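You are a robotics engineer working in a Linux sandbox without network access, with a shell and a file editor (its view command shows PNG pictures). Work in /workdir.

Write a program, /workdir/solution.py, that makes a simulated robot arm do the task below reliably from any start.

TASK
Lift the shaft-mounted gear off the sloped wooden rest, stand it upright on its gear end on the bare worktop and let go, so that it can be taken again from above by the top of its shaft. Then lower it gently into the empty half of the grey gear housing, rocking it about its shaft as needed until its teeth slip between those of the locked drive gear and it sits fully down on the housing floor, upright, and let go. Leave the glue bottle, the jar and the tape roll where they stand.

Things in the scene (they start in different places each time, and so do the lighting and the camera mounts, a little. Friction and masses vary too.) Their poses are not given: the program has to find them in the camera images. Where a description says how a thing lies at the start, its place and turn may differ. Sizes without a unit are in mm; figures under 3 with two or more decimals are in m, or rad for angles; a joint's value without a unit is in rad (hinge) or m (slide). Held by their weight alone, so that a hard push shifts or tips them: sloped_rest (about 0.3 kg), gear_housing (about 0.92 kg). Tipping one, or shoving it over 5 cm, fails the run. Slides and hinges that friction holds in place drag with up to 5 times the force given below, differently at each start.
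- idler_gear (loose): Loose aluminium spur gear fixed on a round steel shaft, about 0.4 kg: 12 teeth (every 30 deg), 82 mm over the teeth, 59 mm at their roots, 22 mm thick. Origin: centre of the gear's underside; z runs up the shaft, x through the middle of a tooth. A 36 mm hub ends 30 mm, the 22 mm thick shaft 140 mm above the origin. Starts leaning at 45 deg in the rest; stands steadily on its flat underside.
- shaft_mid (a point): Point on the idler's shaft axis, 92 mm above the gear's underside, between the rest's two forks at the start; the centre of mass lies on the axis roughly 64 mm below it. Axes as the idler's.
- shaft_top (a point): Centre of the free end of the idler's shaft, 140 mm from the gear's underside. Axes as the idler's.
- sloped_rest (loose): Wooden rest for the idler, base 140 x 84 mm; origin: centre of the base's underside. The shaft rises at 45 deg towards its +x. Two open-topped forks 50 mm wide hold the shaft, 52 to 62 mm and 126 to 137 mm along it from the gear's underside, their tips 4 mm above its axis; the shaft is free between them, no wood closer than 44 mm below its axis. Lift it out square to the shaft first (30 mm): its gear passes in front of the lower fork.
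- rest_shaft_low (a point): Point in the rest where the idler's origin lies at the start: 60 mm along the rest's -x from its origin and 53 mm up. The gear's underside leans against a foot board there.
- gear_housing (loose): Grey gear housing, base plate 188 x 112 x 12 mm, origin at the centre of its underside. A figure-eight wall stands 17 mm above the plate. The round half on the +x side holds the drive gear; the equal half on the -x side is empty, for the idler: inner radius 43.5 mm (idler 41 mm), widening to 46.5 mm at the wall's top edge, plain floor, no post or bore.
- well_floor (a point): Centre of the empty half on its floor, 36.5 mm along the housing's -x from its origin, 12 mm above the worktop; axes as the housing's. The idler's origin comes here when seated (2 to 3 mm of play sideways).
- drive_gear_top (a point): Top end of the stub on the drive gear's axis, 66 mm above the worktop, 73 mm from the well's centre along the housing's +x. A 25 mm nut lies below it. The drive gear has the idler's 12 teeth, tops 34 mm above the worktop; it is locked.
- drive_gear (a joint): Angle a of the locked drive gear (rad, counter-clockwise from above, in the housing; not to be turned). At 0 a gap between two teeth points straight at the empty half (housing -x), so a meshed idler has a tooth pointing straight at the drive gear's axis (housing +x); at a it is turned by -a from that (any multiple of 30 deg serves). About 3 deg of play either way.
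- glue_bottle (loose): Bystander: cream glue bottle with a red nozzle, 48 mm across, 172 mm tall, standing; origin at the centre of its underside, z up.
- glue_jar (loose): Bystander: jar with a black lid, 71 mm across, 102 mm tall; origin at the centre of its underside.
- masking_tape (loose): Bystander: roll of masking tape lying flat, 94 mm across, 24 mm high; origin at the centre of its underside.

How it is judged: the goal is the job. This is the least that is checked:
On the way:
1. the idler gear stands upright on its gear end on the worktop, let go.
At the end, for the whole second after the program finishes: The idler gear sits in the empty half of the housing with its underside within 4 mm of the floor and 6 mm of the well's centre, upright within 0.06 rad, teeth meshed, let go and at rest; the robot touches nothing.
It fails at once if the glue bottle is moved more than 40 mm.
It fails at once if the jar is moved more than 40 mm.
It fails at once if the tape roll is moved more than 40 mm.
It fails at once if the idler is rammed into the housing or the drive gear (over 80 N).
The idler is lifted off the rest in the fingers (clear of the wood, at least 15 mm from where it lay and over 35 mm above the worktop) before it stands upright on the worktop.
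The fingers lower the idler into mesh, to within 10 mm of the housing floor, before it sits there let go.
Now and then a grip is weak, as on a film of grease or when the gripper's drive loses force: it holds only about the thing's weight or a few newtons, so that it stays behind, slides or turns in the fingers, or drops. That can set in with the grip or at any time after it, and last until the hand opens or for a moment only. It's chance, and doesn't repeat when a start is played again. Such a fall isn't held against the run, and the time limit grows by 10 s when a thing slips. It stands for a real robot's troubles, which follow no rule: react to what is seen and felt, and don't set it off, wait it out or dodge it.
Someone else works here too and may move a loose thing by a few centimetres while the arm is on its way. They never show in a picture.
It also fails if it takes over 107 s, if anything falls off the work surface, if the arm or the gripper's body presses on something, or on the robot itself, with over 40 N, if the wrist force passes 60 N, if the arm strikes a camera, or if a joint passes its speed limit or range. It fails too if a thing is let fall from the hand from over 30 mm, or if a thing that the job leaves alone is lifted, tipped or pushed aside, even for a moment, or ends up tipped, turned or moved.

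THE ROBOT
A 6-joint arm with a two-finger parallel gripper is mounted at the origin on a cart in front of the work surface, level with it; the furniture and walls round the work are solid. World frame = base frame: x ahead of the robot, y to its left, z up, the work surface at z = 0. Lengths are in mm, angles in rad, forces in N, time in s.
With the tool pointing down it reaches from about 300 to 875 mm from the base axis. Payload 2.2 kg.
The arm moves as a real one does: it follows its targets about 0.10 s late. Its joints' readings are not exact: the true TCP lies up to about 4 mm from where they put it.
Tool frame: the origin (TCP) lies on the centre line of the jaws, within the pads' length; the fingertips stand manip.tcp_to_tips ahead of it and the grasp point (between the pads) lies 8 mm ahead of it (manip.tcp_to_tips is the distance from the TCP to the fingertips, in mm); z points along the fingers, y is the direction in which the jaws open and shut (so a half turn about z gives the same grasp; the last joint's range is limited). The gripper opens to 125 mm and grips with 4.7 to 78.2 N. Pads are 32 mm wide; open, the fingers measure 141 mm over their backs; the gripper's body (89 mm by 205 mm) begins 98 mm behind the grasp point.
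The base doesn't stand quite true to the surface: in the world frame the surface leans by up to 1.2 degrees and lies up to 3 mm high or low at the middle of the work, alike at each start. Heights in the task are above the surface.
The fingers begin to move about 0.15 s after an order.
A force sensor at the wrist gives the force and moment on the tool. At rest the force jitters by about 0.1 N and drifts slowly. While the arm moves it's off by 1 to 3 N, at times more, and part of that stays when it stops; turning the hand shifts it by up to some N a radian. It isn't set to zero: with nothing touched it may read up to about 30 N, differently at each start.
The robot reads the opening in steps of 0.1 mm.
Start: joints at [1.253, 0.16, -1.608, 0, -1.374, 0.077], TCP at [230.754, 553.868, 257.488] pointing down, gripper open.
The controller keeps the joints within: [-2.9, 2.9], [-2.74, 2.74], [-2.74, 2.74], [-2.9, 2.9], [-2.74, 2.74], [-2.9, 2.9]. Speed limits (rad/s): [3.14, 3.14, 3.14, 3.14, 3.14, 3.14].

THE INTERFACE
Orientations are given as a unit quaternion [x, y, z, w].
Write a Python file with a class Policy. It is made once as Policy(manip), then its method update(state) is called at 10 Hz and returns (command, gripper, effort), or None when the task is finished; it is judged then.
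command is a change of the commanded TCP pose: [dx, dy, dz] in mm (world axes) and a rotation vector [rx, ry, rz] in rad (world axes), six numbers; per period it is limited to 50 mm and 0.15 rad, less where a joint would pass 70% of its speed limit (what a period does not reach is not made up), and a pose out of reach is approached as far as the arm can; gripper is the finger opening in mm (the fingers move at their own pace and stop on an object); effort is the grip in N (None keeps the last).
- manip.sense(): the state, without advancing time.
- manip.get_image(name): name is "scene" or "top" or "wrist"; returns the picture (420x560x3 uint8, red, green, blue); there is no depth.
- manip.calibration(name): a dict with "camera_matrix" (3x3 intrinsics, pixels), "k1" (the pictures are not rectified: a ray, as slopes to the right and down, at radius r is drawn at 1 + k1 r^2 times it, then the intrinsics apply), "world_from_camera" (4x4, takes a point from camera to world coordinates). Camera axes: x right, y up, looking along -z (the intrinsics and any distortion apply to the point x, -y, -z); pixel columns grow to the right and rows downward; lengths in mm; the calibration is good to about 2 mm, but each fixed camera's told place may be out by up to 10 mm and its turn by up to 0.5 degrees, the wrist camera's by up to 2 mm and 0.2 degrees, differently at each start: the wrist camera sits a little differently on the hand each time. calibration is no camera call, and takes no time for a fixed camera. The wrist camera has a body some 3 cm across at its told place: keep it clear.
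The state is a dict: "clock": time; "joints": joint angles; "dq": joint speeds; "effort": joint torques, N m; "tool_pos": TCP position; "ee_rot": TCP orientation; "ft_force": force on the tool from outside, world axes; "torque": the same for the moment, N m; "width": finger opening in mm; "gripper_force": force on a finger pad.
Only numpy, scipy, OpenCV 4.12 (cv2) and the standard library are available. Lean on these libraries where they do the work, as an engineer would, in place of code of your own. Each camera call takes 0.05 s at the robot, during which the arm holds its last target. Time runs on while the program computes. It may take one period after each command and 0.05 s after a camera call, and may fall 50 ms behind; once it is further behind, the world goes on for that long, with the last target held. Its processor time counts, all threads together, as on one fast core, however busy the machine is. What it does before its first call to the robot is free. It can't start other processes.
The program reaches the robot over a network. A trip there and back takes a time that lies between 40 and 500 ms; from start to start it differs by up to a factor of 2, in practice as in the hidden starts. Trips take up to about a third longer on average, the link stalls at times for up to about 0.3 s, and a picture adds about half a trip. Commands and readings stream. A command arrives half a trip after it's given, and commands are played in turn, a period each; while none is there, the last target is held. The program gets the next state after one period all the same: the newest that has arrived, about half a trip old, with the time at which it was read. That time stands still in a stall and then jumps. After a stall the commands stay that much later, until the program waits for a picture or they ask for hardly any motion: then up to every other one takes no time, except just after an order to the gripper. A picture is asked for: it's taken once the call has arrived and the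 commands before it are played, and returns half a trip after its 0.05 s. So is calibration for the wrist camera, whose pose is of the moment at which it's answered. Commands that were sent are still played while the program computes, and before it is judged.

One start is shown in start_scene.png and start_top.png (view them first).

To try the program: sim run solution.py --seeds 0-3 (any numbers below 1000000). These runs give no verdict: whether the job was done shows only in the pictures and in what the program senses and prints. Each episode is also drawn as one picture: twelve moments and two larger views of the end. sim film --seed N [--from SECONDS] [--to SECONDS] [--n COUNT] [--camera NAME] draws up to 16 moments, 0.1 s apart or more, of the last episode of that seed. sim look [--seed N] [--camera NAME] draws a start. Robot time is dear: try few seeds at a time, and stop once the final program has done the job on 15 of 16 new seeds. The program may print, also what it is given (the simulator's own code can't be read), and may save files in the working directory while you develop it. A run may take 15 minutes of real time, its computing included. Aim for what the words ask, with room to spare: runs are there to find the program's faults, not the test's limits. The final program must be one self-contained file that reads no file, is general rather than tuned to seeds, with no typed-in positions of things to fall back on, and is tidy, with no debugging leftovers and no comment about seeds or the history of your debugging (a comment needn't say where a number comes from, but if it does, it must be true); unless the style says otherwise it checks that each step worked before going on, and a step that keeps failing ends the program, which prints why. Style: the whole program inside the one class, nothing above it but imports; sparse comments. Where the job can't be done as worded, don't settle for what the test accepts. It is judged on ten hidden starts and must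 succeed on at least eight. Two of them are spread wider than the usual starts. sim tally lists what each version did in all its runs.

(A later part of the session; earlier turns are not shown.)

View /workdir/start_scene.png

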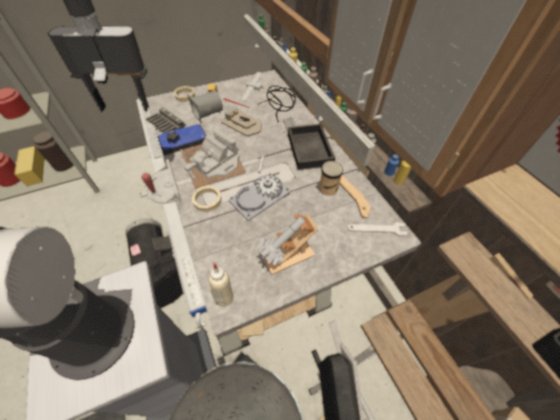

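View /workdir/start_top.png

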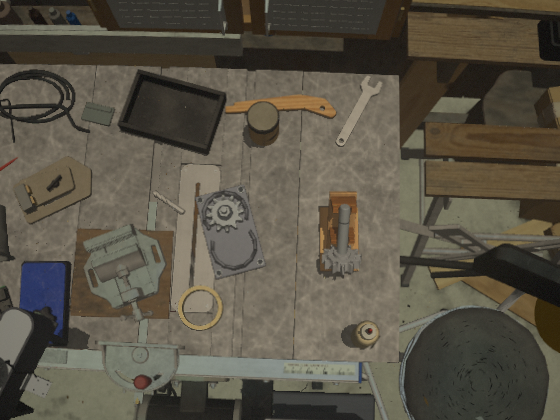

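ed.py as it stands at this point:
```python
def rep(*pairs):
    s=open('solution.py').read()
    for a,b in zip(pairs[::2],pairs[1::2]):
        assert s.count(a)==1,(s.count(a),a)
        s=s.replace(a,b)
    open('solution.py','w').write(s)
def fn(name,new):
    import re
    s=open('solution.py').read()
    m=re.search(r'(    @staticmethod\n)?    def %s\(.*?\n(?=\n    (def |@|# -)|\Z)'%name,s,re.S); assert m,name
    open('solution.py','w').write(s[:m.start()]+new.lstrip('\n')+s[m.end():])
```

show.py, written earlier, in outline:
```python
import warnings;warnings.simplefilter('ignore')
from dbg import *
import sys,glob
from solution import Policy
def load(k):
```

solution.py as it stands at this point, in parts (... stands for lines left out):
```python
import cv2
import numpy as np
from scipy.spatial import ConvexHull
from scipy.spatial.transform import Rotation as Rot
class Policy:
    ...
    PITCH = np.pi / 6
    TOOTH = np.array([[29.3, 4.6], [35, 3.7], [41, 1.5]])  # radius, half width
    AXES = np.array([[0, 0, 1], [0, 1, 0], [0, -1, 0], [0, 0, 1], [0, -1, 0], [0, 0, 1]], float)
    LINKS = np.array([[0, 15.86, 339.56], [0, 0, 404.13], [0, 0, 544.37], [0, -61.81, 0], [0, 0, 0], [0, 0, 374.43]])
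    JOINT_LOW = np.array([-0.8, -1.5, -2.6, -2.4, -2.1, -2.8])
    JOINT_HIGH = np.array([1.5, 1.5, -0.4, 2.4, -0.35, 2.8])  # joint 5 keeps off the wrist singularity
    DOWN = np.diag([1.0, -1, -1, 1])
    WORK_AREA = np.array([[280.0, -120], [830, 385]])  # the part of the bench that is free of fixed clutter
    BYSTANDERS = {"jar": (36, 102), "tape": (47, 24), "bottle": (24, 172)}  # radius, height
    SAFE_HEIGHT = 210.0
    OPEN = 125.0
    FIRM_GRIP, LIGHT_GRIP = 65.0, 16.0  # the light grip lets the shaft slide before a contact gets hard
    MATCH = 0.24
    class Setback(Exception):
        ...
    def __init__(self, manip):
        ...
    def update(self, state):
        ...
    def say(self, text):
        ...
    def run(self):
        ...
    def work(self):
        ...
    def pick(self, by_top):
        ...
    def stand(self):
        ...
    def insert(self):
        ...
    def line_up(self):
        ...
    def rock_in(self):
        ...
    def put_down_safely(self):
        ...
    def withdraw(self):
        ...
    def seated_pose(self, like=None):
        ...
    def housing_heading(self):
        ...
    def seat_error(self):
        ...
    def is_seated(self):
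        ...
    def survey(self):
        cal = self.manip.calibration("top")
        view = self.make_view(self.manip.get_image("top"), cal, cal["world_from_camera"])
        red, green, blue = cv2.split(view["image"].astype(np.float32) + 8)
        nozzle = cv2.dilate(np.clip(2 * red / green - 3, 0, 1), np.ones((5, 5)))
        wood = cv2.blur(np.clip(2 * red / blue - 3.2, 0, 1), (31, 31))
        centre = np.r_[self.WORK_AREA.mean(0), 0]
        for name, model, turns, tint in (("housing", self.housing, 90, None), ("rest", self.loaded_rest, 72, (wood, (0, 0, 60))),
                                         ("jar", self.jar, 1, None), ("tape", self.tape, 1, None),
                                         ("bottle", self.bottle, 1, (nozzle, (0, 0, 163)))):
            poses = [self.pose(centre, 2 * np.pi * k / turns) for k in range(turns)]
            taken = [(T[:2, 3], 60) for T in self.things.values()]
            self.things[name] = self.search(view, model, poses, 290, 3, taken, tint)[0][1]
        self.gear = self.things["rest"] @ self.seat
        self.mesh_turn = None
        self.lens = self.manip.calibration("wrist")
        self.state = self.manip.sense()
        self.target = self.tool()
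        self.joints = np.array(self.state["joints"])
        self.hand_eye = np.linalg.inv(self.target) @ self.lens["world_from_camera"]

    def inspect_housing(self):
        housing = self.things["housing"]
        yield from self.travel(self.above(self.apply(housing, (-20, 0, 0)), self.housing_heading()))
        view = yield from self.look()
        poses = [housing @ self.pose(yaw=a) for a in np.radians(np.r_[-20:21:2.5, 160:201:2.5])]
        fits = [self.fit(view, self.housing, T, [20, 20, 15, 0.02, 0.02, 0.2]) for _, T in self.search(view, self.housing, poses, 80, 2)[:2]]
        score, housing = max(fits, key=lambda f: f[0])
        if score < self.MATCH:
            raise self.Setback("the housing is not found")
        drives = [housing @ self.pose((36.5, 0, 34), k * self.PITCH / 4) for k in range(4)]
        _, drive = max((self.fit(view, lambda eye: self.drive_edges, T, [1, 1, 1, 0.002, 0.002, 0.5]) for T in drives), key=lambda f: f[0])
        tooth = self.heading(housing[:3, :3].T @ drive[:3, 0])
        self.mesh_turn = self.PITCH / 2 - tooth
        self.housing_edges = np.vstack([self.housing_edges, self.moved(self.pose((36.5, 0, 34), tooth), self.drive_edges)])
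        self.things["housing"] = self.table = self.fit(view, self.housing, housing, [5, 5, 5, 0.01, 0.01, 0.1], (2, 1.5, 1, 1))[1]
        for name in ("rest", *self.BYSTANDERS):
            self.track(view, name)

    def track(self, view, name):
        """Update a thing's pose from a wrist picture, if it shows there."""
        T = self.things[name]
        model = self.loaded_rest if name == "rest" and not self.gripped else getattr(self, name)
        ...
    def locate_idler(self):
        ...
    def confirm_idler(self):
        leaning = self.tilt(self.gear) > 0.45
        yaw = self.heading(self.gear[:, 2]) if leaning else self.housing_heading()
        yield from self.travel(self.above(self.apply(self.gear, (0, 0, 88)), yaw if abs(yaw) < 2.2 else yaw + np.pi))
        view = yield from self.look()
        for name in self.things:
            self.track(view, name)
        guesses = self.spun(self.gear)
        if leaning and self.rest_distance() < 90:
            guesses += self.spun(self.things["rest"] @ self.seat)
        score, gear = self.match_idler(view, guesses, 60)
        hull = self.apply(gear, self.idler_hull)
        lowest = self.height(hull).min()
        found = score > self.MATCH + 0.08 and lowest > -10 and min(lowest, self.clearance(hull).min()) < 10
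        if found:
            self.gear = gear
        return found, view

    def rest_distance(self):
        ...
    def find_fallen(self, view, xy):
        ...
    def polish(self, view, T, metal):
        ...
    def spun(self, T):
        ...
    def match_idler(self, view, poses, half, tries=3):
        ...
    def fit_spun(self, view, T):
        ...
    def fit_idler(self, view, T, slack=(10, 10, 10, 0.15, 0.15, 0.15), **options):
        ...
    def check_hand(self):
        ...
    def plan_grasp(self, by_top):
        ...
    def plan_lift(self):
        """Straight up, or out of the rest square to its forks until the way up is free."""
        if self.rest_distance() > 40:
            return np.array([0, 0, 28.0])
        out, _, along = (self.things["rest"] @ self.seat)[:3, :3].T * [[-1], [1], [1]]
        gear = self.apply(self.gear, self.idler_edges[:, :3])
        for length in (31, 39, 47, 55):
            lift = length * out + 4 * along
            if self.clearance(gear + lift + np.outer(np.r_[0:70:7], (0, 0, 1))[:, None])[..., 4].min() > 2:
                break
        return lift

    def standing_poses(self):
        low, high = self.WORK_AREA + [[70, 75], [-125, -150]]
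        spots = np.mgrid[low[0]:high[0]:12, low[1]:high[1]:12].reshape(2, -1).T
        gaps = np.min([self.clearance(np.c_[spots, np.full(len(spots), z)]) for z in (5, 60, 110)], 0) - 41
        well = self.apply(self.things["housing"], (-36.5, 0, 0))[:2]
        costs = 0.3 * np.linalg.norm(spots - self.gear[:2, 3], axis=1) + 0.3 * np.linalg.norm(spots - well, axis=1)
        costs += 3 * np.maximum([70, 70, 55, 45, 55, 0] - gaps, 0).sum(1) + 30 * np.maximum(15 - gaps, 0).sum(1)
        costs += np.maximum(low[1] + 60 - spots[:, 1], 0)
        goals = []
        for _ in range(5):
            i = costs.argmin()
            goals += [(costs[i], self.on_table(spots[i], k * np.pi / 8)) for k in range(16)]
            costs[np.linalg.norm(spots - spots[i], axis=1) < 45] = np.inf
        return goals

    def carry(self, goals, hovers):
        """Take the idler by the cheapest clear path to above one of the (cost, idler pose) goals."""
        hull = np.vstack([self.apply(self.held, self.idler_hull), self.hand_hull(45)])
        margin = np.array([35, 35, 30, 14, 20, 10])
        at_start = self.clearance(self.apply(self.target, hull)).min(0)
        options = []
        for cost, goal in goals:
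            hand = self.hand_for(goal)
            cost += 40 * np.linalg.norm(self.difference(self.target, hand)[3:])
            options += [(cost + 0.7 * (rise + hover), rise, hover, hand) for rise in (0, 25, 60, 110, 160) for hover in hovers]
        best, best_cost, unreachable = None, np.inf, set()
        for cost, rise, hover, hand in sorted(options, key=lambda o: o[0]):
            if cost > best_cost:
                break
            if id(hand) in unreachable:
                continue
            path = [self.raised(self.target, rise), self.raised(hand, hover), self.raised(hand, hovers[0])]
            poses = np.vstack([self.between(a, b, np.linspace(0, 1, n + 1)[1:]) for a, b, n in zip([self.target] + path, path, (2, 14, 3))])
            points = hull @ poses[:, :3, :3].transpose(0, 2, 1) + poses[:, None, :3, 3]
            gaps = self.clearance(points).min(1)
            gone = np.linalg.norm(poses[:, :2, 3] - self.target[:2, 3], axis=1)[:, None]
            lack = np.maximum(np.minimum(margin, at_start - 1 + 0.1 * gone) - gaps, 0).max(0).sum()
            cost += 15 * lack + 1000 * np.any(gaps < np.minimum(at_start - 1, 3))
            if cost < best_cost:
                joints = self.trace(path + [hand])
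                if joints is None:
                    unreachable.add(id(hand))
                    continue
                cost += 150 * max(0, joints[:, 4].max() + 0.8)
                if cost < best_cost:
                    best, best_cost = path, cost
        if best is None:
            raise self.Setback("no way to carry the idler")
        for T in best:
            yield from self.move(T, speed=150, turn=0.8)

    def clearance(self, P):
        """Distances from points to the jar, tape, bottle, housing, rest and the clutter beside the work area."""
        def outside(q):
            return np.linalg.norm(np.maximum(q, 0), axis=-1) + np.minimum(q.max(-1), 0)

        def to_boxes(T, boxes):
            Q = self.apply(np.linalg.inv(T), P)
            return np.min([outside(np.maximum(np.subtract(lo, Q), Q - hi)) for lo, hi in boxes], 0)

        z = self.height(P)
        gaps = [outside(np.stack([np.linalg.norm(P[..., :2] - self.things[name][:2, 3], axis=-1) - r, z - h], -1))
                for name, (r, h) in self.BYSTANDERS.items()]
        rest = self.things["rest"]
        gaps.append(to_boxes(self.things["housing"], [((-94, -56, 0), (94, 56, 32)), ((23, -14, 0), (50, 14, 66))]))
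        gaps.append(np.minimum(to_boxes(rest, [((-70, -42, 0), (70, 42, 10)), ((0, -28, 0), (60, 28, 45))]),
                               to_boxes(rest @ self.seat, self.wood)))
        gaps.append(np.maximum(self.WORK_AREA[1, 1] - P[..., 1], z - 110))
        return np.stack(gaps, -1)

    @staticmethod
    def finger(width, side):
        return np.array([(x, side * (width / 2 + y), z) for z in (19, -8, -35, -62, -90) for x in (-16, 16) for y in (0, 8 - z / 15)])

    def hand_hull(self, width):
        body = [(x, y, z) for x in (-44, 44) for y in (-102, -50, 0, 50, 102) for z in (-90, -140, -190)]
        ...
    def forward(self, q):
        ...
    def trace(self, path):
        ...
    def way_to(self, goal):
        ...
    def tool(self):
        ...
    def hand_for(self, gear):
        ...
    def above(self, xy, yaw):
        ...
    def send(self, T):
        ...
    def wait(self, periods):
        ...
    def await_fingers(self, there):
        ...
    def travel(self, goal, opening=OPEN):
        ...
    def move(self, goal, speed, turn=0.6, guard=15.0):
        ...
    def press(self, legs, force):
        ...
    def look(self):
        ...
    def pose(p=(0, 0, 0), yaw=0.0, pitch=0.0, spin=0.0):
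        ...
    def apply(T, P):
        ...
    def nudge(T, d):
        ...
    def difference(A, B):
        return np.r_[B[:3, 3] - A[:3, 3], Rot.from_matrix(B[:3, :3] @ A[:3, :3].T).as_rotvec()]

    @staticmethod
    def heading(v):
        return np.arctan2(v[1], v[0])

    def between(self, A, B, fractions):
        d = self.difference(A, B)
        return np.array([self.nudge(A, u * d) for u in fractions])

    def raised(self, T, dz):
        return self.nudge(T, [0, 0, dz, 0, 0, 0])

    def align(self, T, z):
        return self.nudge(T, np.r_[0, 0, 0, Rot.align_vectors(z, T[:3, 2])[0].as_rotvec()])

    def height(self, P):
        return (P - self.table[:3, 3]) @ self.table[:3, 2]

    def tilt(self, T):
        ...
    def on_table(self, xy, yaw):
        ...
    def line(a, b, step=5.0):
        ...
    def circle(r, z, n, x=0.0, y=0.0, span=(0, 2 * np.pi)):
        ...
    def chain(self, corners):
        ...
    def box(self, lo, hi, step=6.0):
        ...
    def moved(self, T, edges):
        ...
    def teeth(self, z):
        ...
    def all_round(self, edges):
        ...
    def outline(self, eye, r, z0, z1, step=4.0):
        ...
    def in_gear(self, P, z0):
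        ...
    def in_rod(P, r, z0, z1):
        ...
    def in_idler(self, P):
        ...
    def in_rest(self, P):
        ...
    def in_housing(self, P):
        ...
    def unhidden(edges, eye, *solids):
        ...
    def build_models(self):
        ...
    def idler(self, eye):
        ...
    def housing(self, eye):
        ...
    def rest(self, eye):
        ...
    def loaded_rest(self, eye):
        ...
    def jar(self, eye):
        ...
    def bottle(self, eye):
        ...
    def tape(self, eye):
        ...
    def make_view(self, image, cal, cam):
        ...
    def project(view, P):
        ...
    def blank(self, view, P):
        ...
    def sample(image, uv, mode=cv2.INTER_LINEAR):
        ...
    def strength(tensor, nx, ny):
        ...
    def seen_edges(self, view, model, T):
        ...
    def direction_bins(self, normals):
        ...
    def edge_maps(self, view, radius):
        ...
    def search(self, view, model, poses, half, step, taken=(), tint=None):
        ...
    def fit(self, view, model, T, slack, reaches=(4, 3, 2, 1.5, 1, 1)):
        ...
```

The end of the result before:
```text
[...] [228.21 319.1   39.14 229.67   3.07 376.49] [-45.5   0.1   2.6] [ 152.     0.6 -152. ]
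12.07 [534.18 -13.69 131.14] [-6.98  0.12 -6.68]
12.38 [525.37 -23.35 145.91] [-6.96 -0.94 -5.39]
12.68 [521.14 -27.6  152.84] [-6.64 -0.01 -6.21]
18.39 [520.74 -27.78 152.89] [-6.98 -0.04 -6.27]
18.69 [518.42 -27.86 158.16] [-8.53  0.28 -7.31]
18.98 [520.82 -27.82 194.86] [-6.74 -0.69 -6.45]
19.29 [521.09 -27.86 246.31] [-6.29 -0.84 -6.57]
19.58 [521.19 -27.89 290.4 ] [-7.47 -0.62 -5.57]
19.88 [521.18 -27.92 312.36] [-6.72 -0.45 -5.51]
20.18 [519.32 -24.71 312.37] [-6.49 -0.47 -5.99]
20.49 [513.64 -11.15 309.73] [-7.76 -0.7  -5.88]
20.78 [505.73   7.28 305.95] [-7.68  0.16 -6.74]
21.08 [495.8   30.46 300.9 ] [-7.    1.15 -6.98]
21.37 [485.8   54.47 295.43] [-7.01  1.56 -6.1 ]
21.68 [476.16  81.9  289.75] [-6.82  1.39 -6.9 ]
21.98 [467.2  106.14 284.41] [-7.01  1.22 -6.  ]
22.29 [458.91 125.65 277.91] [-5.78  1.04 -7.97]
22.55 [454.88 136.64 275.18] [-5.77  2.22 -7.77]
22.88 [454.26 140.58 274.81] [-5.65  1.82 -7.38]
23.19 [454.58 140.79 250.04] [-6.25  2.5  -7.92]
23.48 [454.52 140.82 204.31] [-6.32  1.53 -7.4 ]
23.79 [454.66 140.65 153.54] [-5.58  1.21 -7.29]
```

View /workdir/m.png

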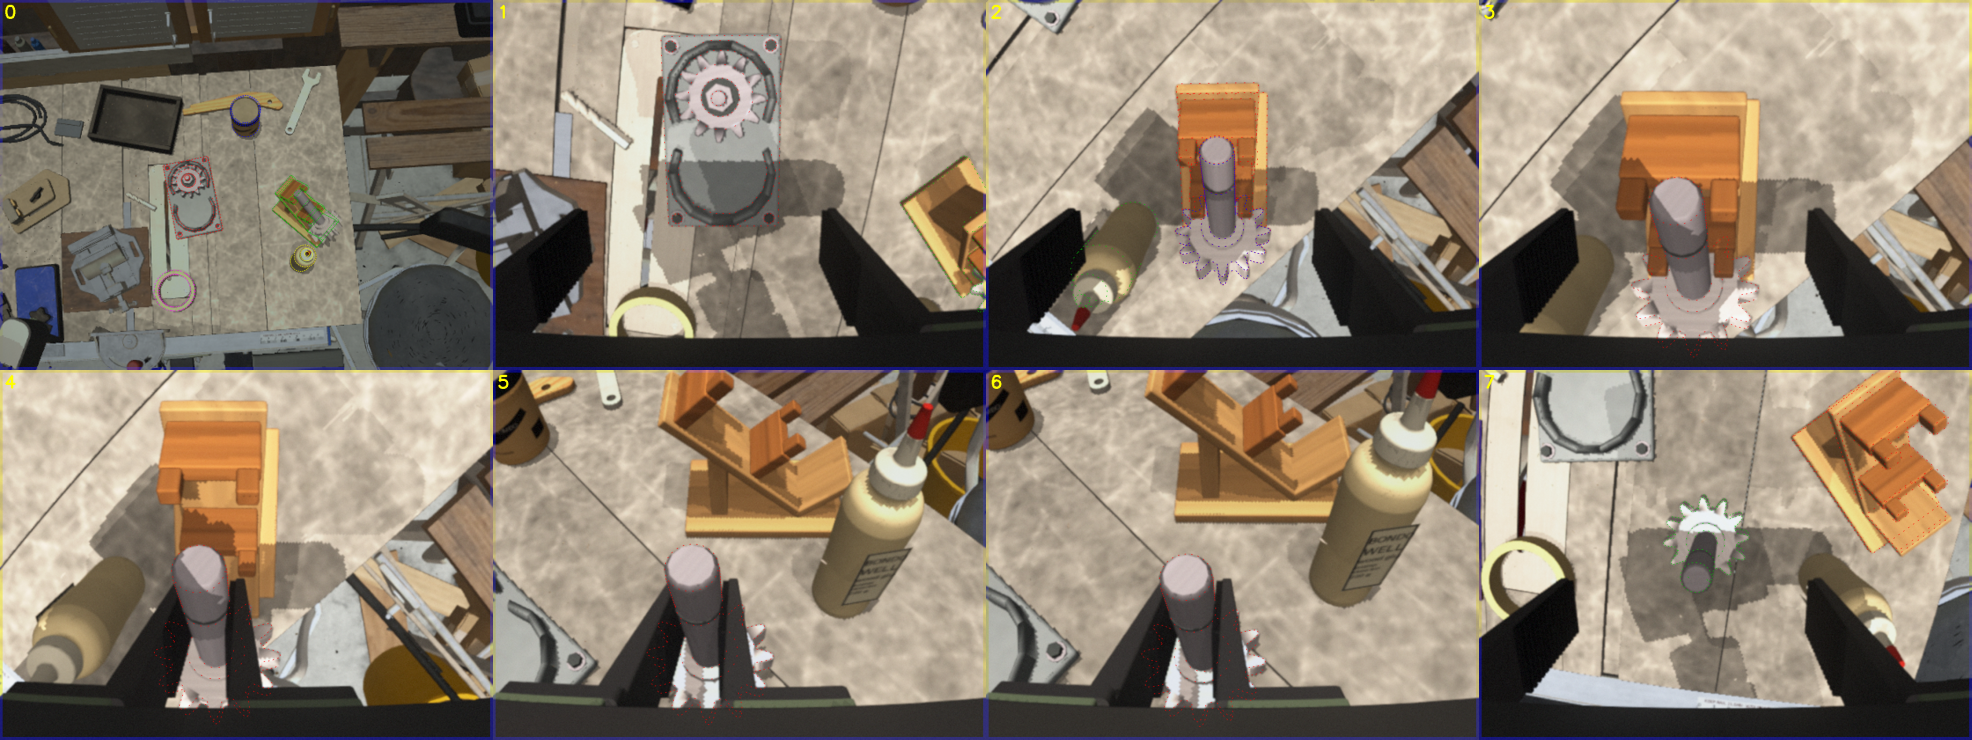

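```bash
cd /workdir; python3 - <<'E'
from ed import *
fn('between','''
    def between(self, A, B, fractions):
        d = np.outer(fractions, self.difference(A, B))
        poses = np.tile(A, (len(d), 1, 1))
        poses[:, :3, :3] = Rot.from_rotvec(d[:, 3:]).as_matrix() @ A[:3, :3]
        poses[:, :3, 3] += d[:, :3]
        return poses
''')
fn('carry','''
    def carry(self, goals, hovers):
        """Take the idler by the cheapest clear path to above one of the (cost, idler pose) goals."""
        hull = np.vstack([self.apply(self.held, self.idler_hull), self.hand_hull(45)])
        margin = np.array([35, 35, 30, 14, 20, 10])
        at_start = self.clearance(self.apply(self.target, hull)).min(0)
        bystanders = np.array([self.things[name][:2, 3] for name in self.BYSTANDERS])
        u = np.r_[0, np.linspace(0, 1, 13), 1]
        options = []
        for cost, goal in goals:
            hand = self.hand_for(goal)
            joints = self.trace([self.raised(hand, hovers[0])])
            if joints is None:
                continue
            poses = self.between(self.target, hand, u)
            nearest = np.linalg.norm((poses @ self.held)[:, None, :2, 3] - bystanders, axis=-1).min()
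            cost += 40 * np.linalg.norm(self.difference(self.target, hand)[3:]) + 150 * max(0, joints[:, 4].max() + 0.9)
            cost += 4 * max(0, 90 - nearest)  # a slip should not drop it on a bystander
            points = hull @ poses[:, :3, :3].transpose(0, 2, 1) + poses[:, None, :3, 3]
            points = points[:, points[..., 2].min(0) < 200]
            gone = np.linalg.norm(poses[:, :2, 3] - self.target[:2, 3], axis=1)[:, None]
            wanted = np.minimum(margin, at_start - 1 + 0.1 * gone)
            options += [(cost + 0.7 * (rise + hover), rise, hover, hand, points, wanted) for rise in (0, 25, 60, 110, 160) for hover in hovers]
        best, best_cost = None, np.inf
        for cost, rise, hover, hand, points, wanted in sorted(options, key=lambda o: o[0]):
            if cost > best_cost:
                break
            lifts = np.r_[rise / 2, np.linspace(rise, hover, 13), hovers[0]]
            gaps = self.clearance(points + np.outer(lifts, (0, 0, 1))[:, None]).min(1)
            cost += 15 * np.maximum(wanted - gaps, 0).max(0).sum() + 1000 * np.any(gaps < np.minimum(at_start - 1, 3))
            path = [self.raised(self.target, rise), self.raised(hand, hover), self.raised(hand, hovers[0])]
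            if cost < best_cost and self.trace(path + [hand]) is not None:
                best, best_cost = path, cost
        if best is None:
            raise self.Setback("no way to carry the idler")
        for T in best:
            yield from self.move(T, speed=150, turn=0.8)
''')
fn('clearance','''
    def clearance(self, P):
        """Distances from points to the jar, tape, bottle, housing, rest and the clutter beside the work area."""
        def outside(*q):
            return np.sqrt(sum(np.maximum(c, 0) ** 2 for c in q)) + np.minimum(np.max(q, 0), 0)

        def to_boxes(T, boxes):
            Q = np.moveaxis(self.apply(np.linalg.inv(T), P), -1, 0).copy()
            return np.min([outside(*(np.maximum(a - c, c - b) for a, b, c in zip(lo, hi, Q))) for lo, hi in boxes], 0)

        z = self.height(P)
        gaps = [outside(np.hypot(P[..., 0] - self.things[name][0, 3], P[..., 1] - self.things[name][1, 3]) - r, z - h)
                for name, (r, h) in self.BYSTANDERS.items()]
        rest = self.things["rest"]
        gaps.append(to_boxes(self.things["housing"], [((-94, -56, 0), (94, 56, 32)), ((23, -14, 0), (50, 14, 66))]))
        gaps.append(np.minimum(to_boxes(rest, [((-70, -42, 0), (70, 42, 10)), ((0, -28, 0), (60, 28, 45))]),
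                               to_boxes(rest @ self.seat, self.wood)))
        gaps.append(np.maximum(self.WORK_AREA[1, 1] - P[..., 1], z - 110))
        return np.stack(gaps, -1)
''')
rep('''        goals = []
        for _ in range(5):
            i = costs.argmin()
            goals += [(costs[i], self.on_table(spots[i], k * np.pi / 8)) for k in range(16)]
            costs[np.linalg.norm(spots - spots[i], axis=1) < 45] = np.inf
''','''        camera_side = self.held[0, :3]
        upright_hand = self.held[2, 2] < -0.95
        goals = []
        for _ in range(7):
            i = costs.argmin()
            # A slanted hand has to point across the arm: pointing along it, the wrist is singular.
            yaws = [self.heading(self.target[:, 0])] if upright_hand else self.heading(spots[i]) + np.array([-2, -1.5, -1.1, 1.1, 1.5, 2])
            goals += [(costs[i], self.on_table(spots[i], yaw - self.heading(camera_side))) for yaw in yaws]
            costs[np.linalg.norm(spots - spots[i], axis=1) < 60] = np.inf
''','np.r_[0:70:7]','np.r_[10:70:7]',
'''        self.gear = self.things["rest"] @ self.seat
''','''        self.rough = dict(self.things)
        self.gear = self.things["rest"] @ self.seat
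''',
'''            self.track(view, name)
        guesses =''','''            self.track(view, name)
        shift = min(((self.things[name] - self.rough[name])[:2, 3] for name in ("housing", "rest")), key=np.linalg.norm)
        for name in self.BYSTANDERS:
            if self.things[name] is self.rough[name]:  # seen only from the top camera, whose offset is now known
                self.things[name] = self.on_table(self.rough[name][:2, 3] + shift, 0)
        guesses =''')
E
cat > t6.py <<'E'
from show import *
import itertools
rec,log,*_=load('d/r_1799223095189448964.pk');p=Policy(None)
V=[mk(p,rec[i]) for i in (2,4,5,7)]
def sc(f,T):
    t=0
    for v in V:
        e,uv,n=p.seen_edges(v,f,T);s,g=p.strength(p.sample(v['tensor'],uv[None])[0],n[:,0],n[:,1]);t+=np.mean(s*np.sqrt(g))
    return t/len(V)
def scan(name,f,*g):
    o=sorted(((f(*a),a) for a in itertools.product(*g)),reverse=True);print(name,[(round(float(s),3),np.round(a,2).tolist()) for s,a in o[:3]]);return o[0][1]
A=np.arange
x,y,r=scan('body',lambda x,y,r:sc(lambda e:p.outline(e,r,0,105),p.on_table((x,y),0)),A(425,445),A(0,20),(23,24))
T=p.on_table((x,y),0)
r1,z1=scan('cap',lambda r,z:sc(lambda e:p.circle(r,z,24),T),A(10,16,.5),A(120,155))
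def m(eye):
    edges = [p.circle(24, 0, 30), p.circle(r1, z1, 20), p.circle(r1, z1-12, 20),p.circle(24,108,20), p.circle(4, 158, 8), p.outline(eye, 24, 0, 108, 5),p.outline(eye, 3, 158, 172, 3)]
    return np.vstack(edges)
cv2.imwrite('m.png',tile([draw(p,v,[(m,T)],2,600) for v in V],4))
E
python3 t6.py
```

View /workdir/m.png

```text
body [(0.191, [435, 13, 24]), (0.186, [434, 13, 24]), (0.185, [435, 12, 24])]
cap [(0.087, [15.5, 147.0]), (0.085, [14.0, 154.0]), (0.084, [15.0, 147.0])]
```

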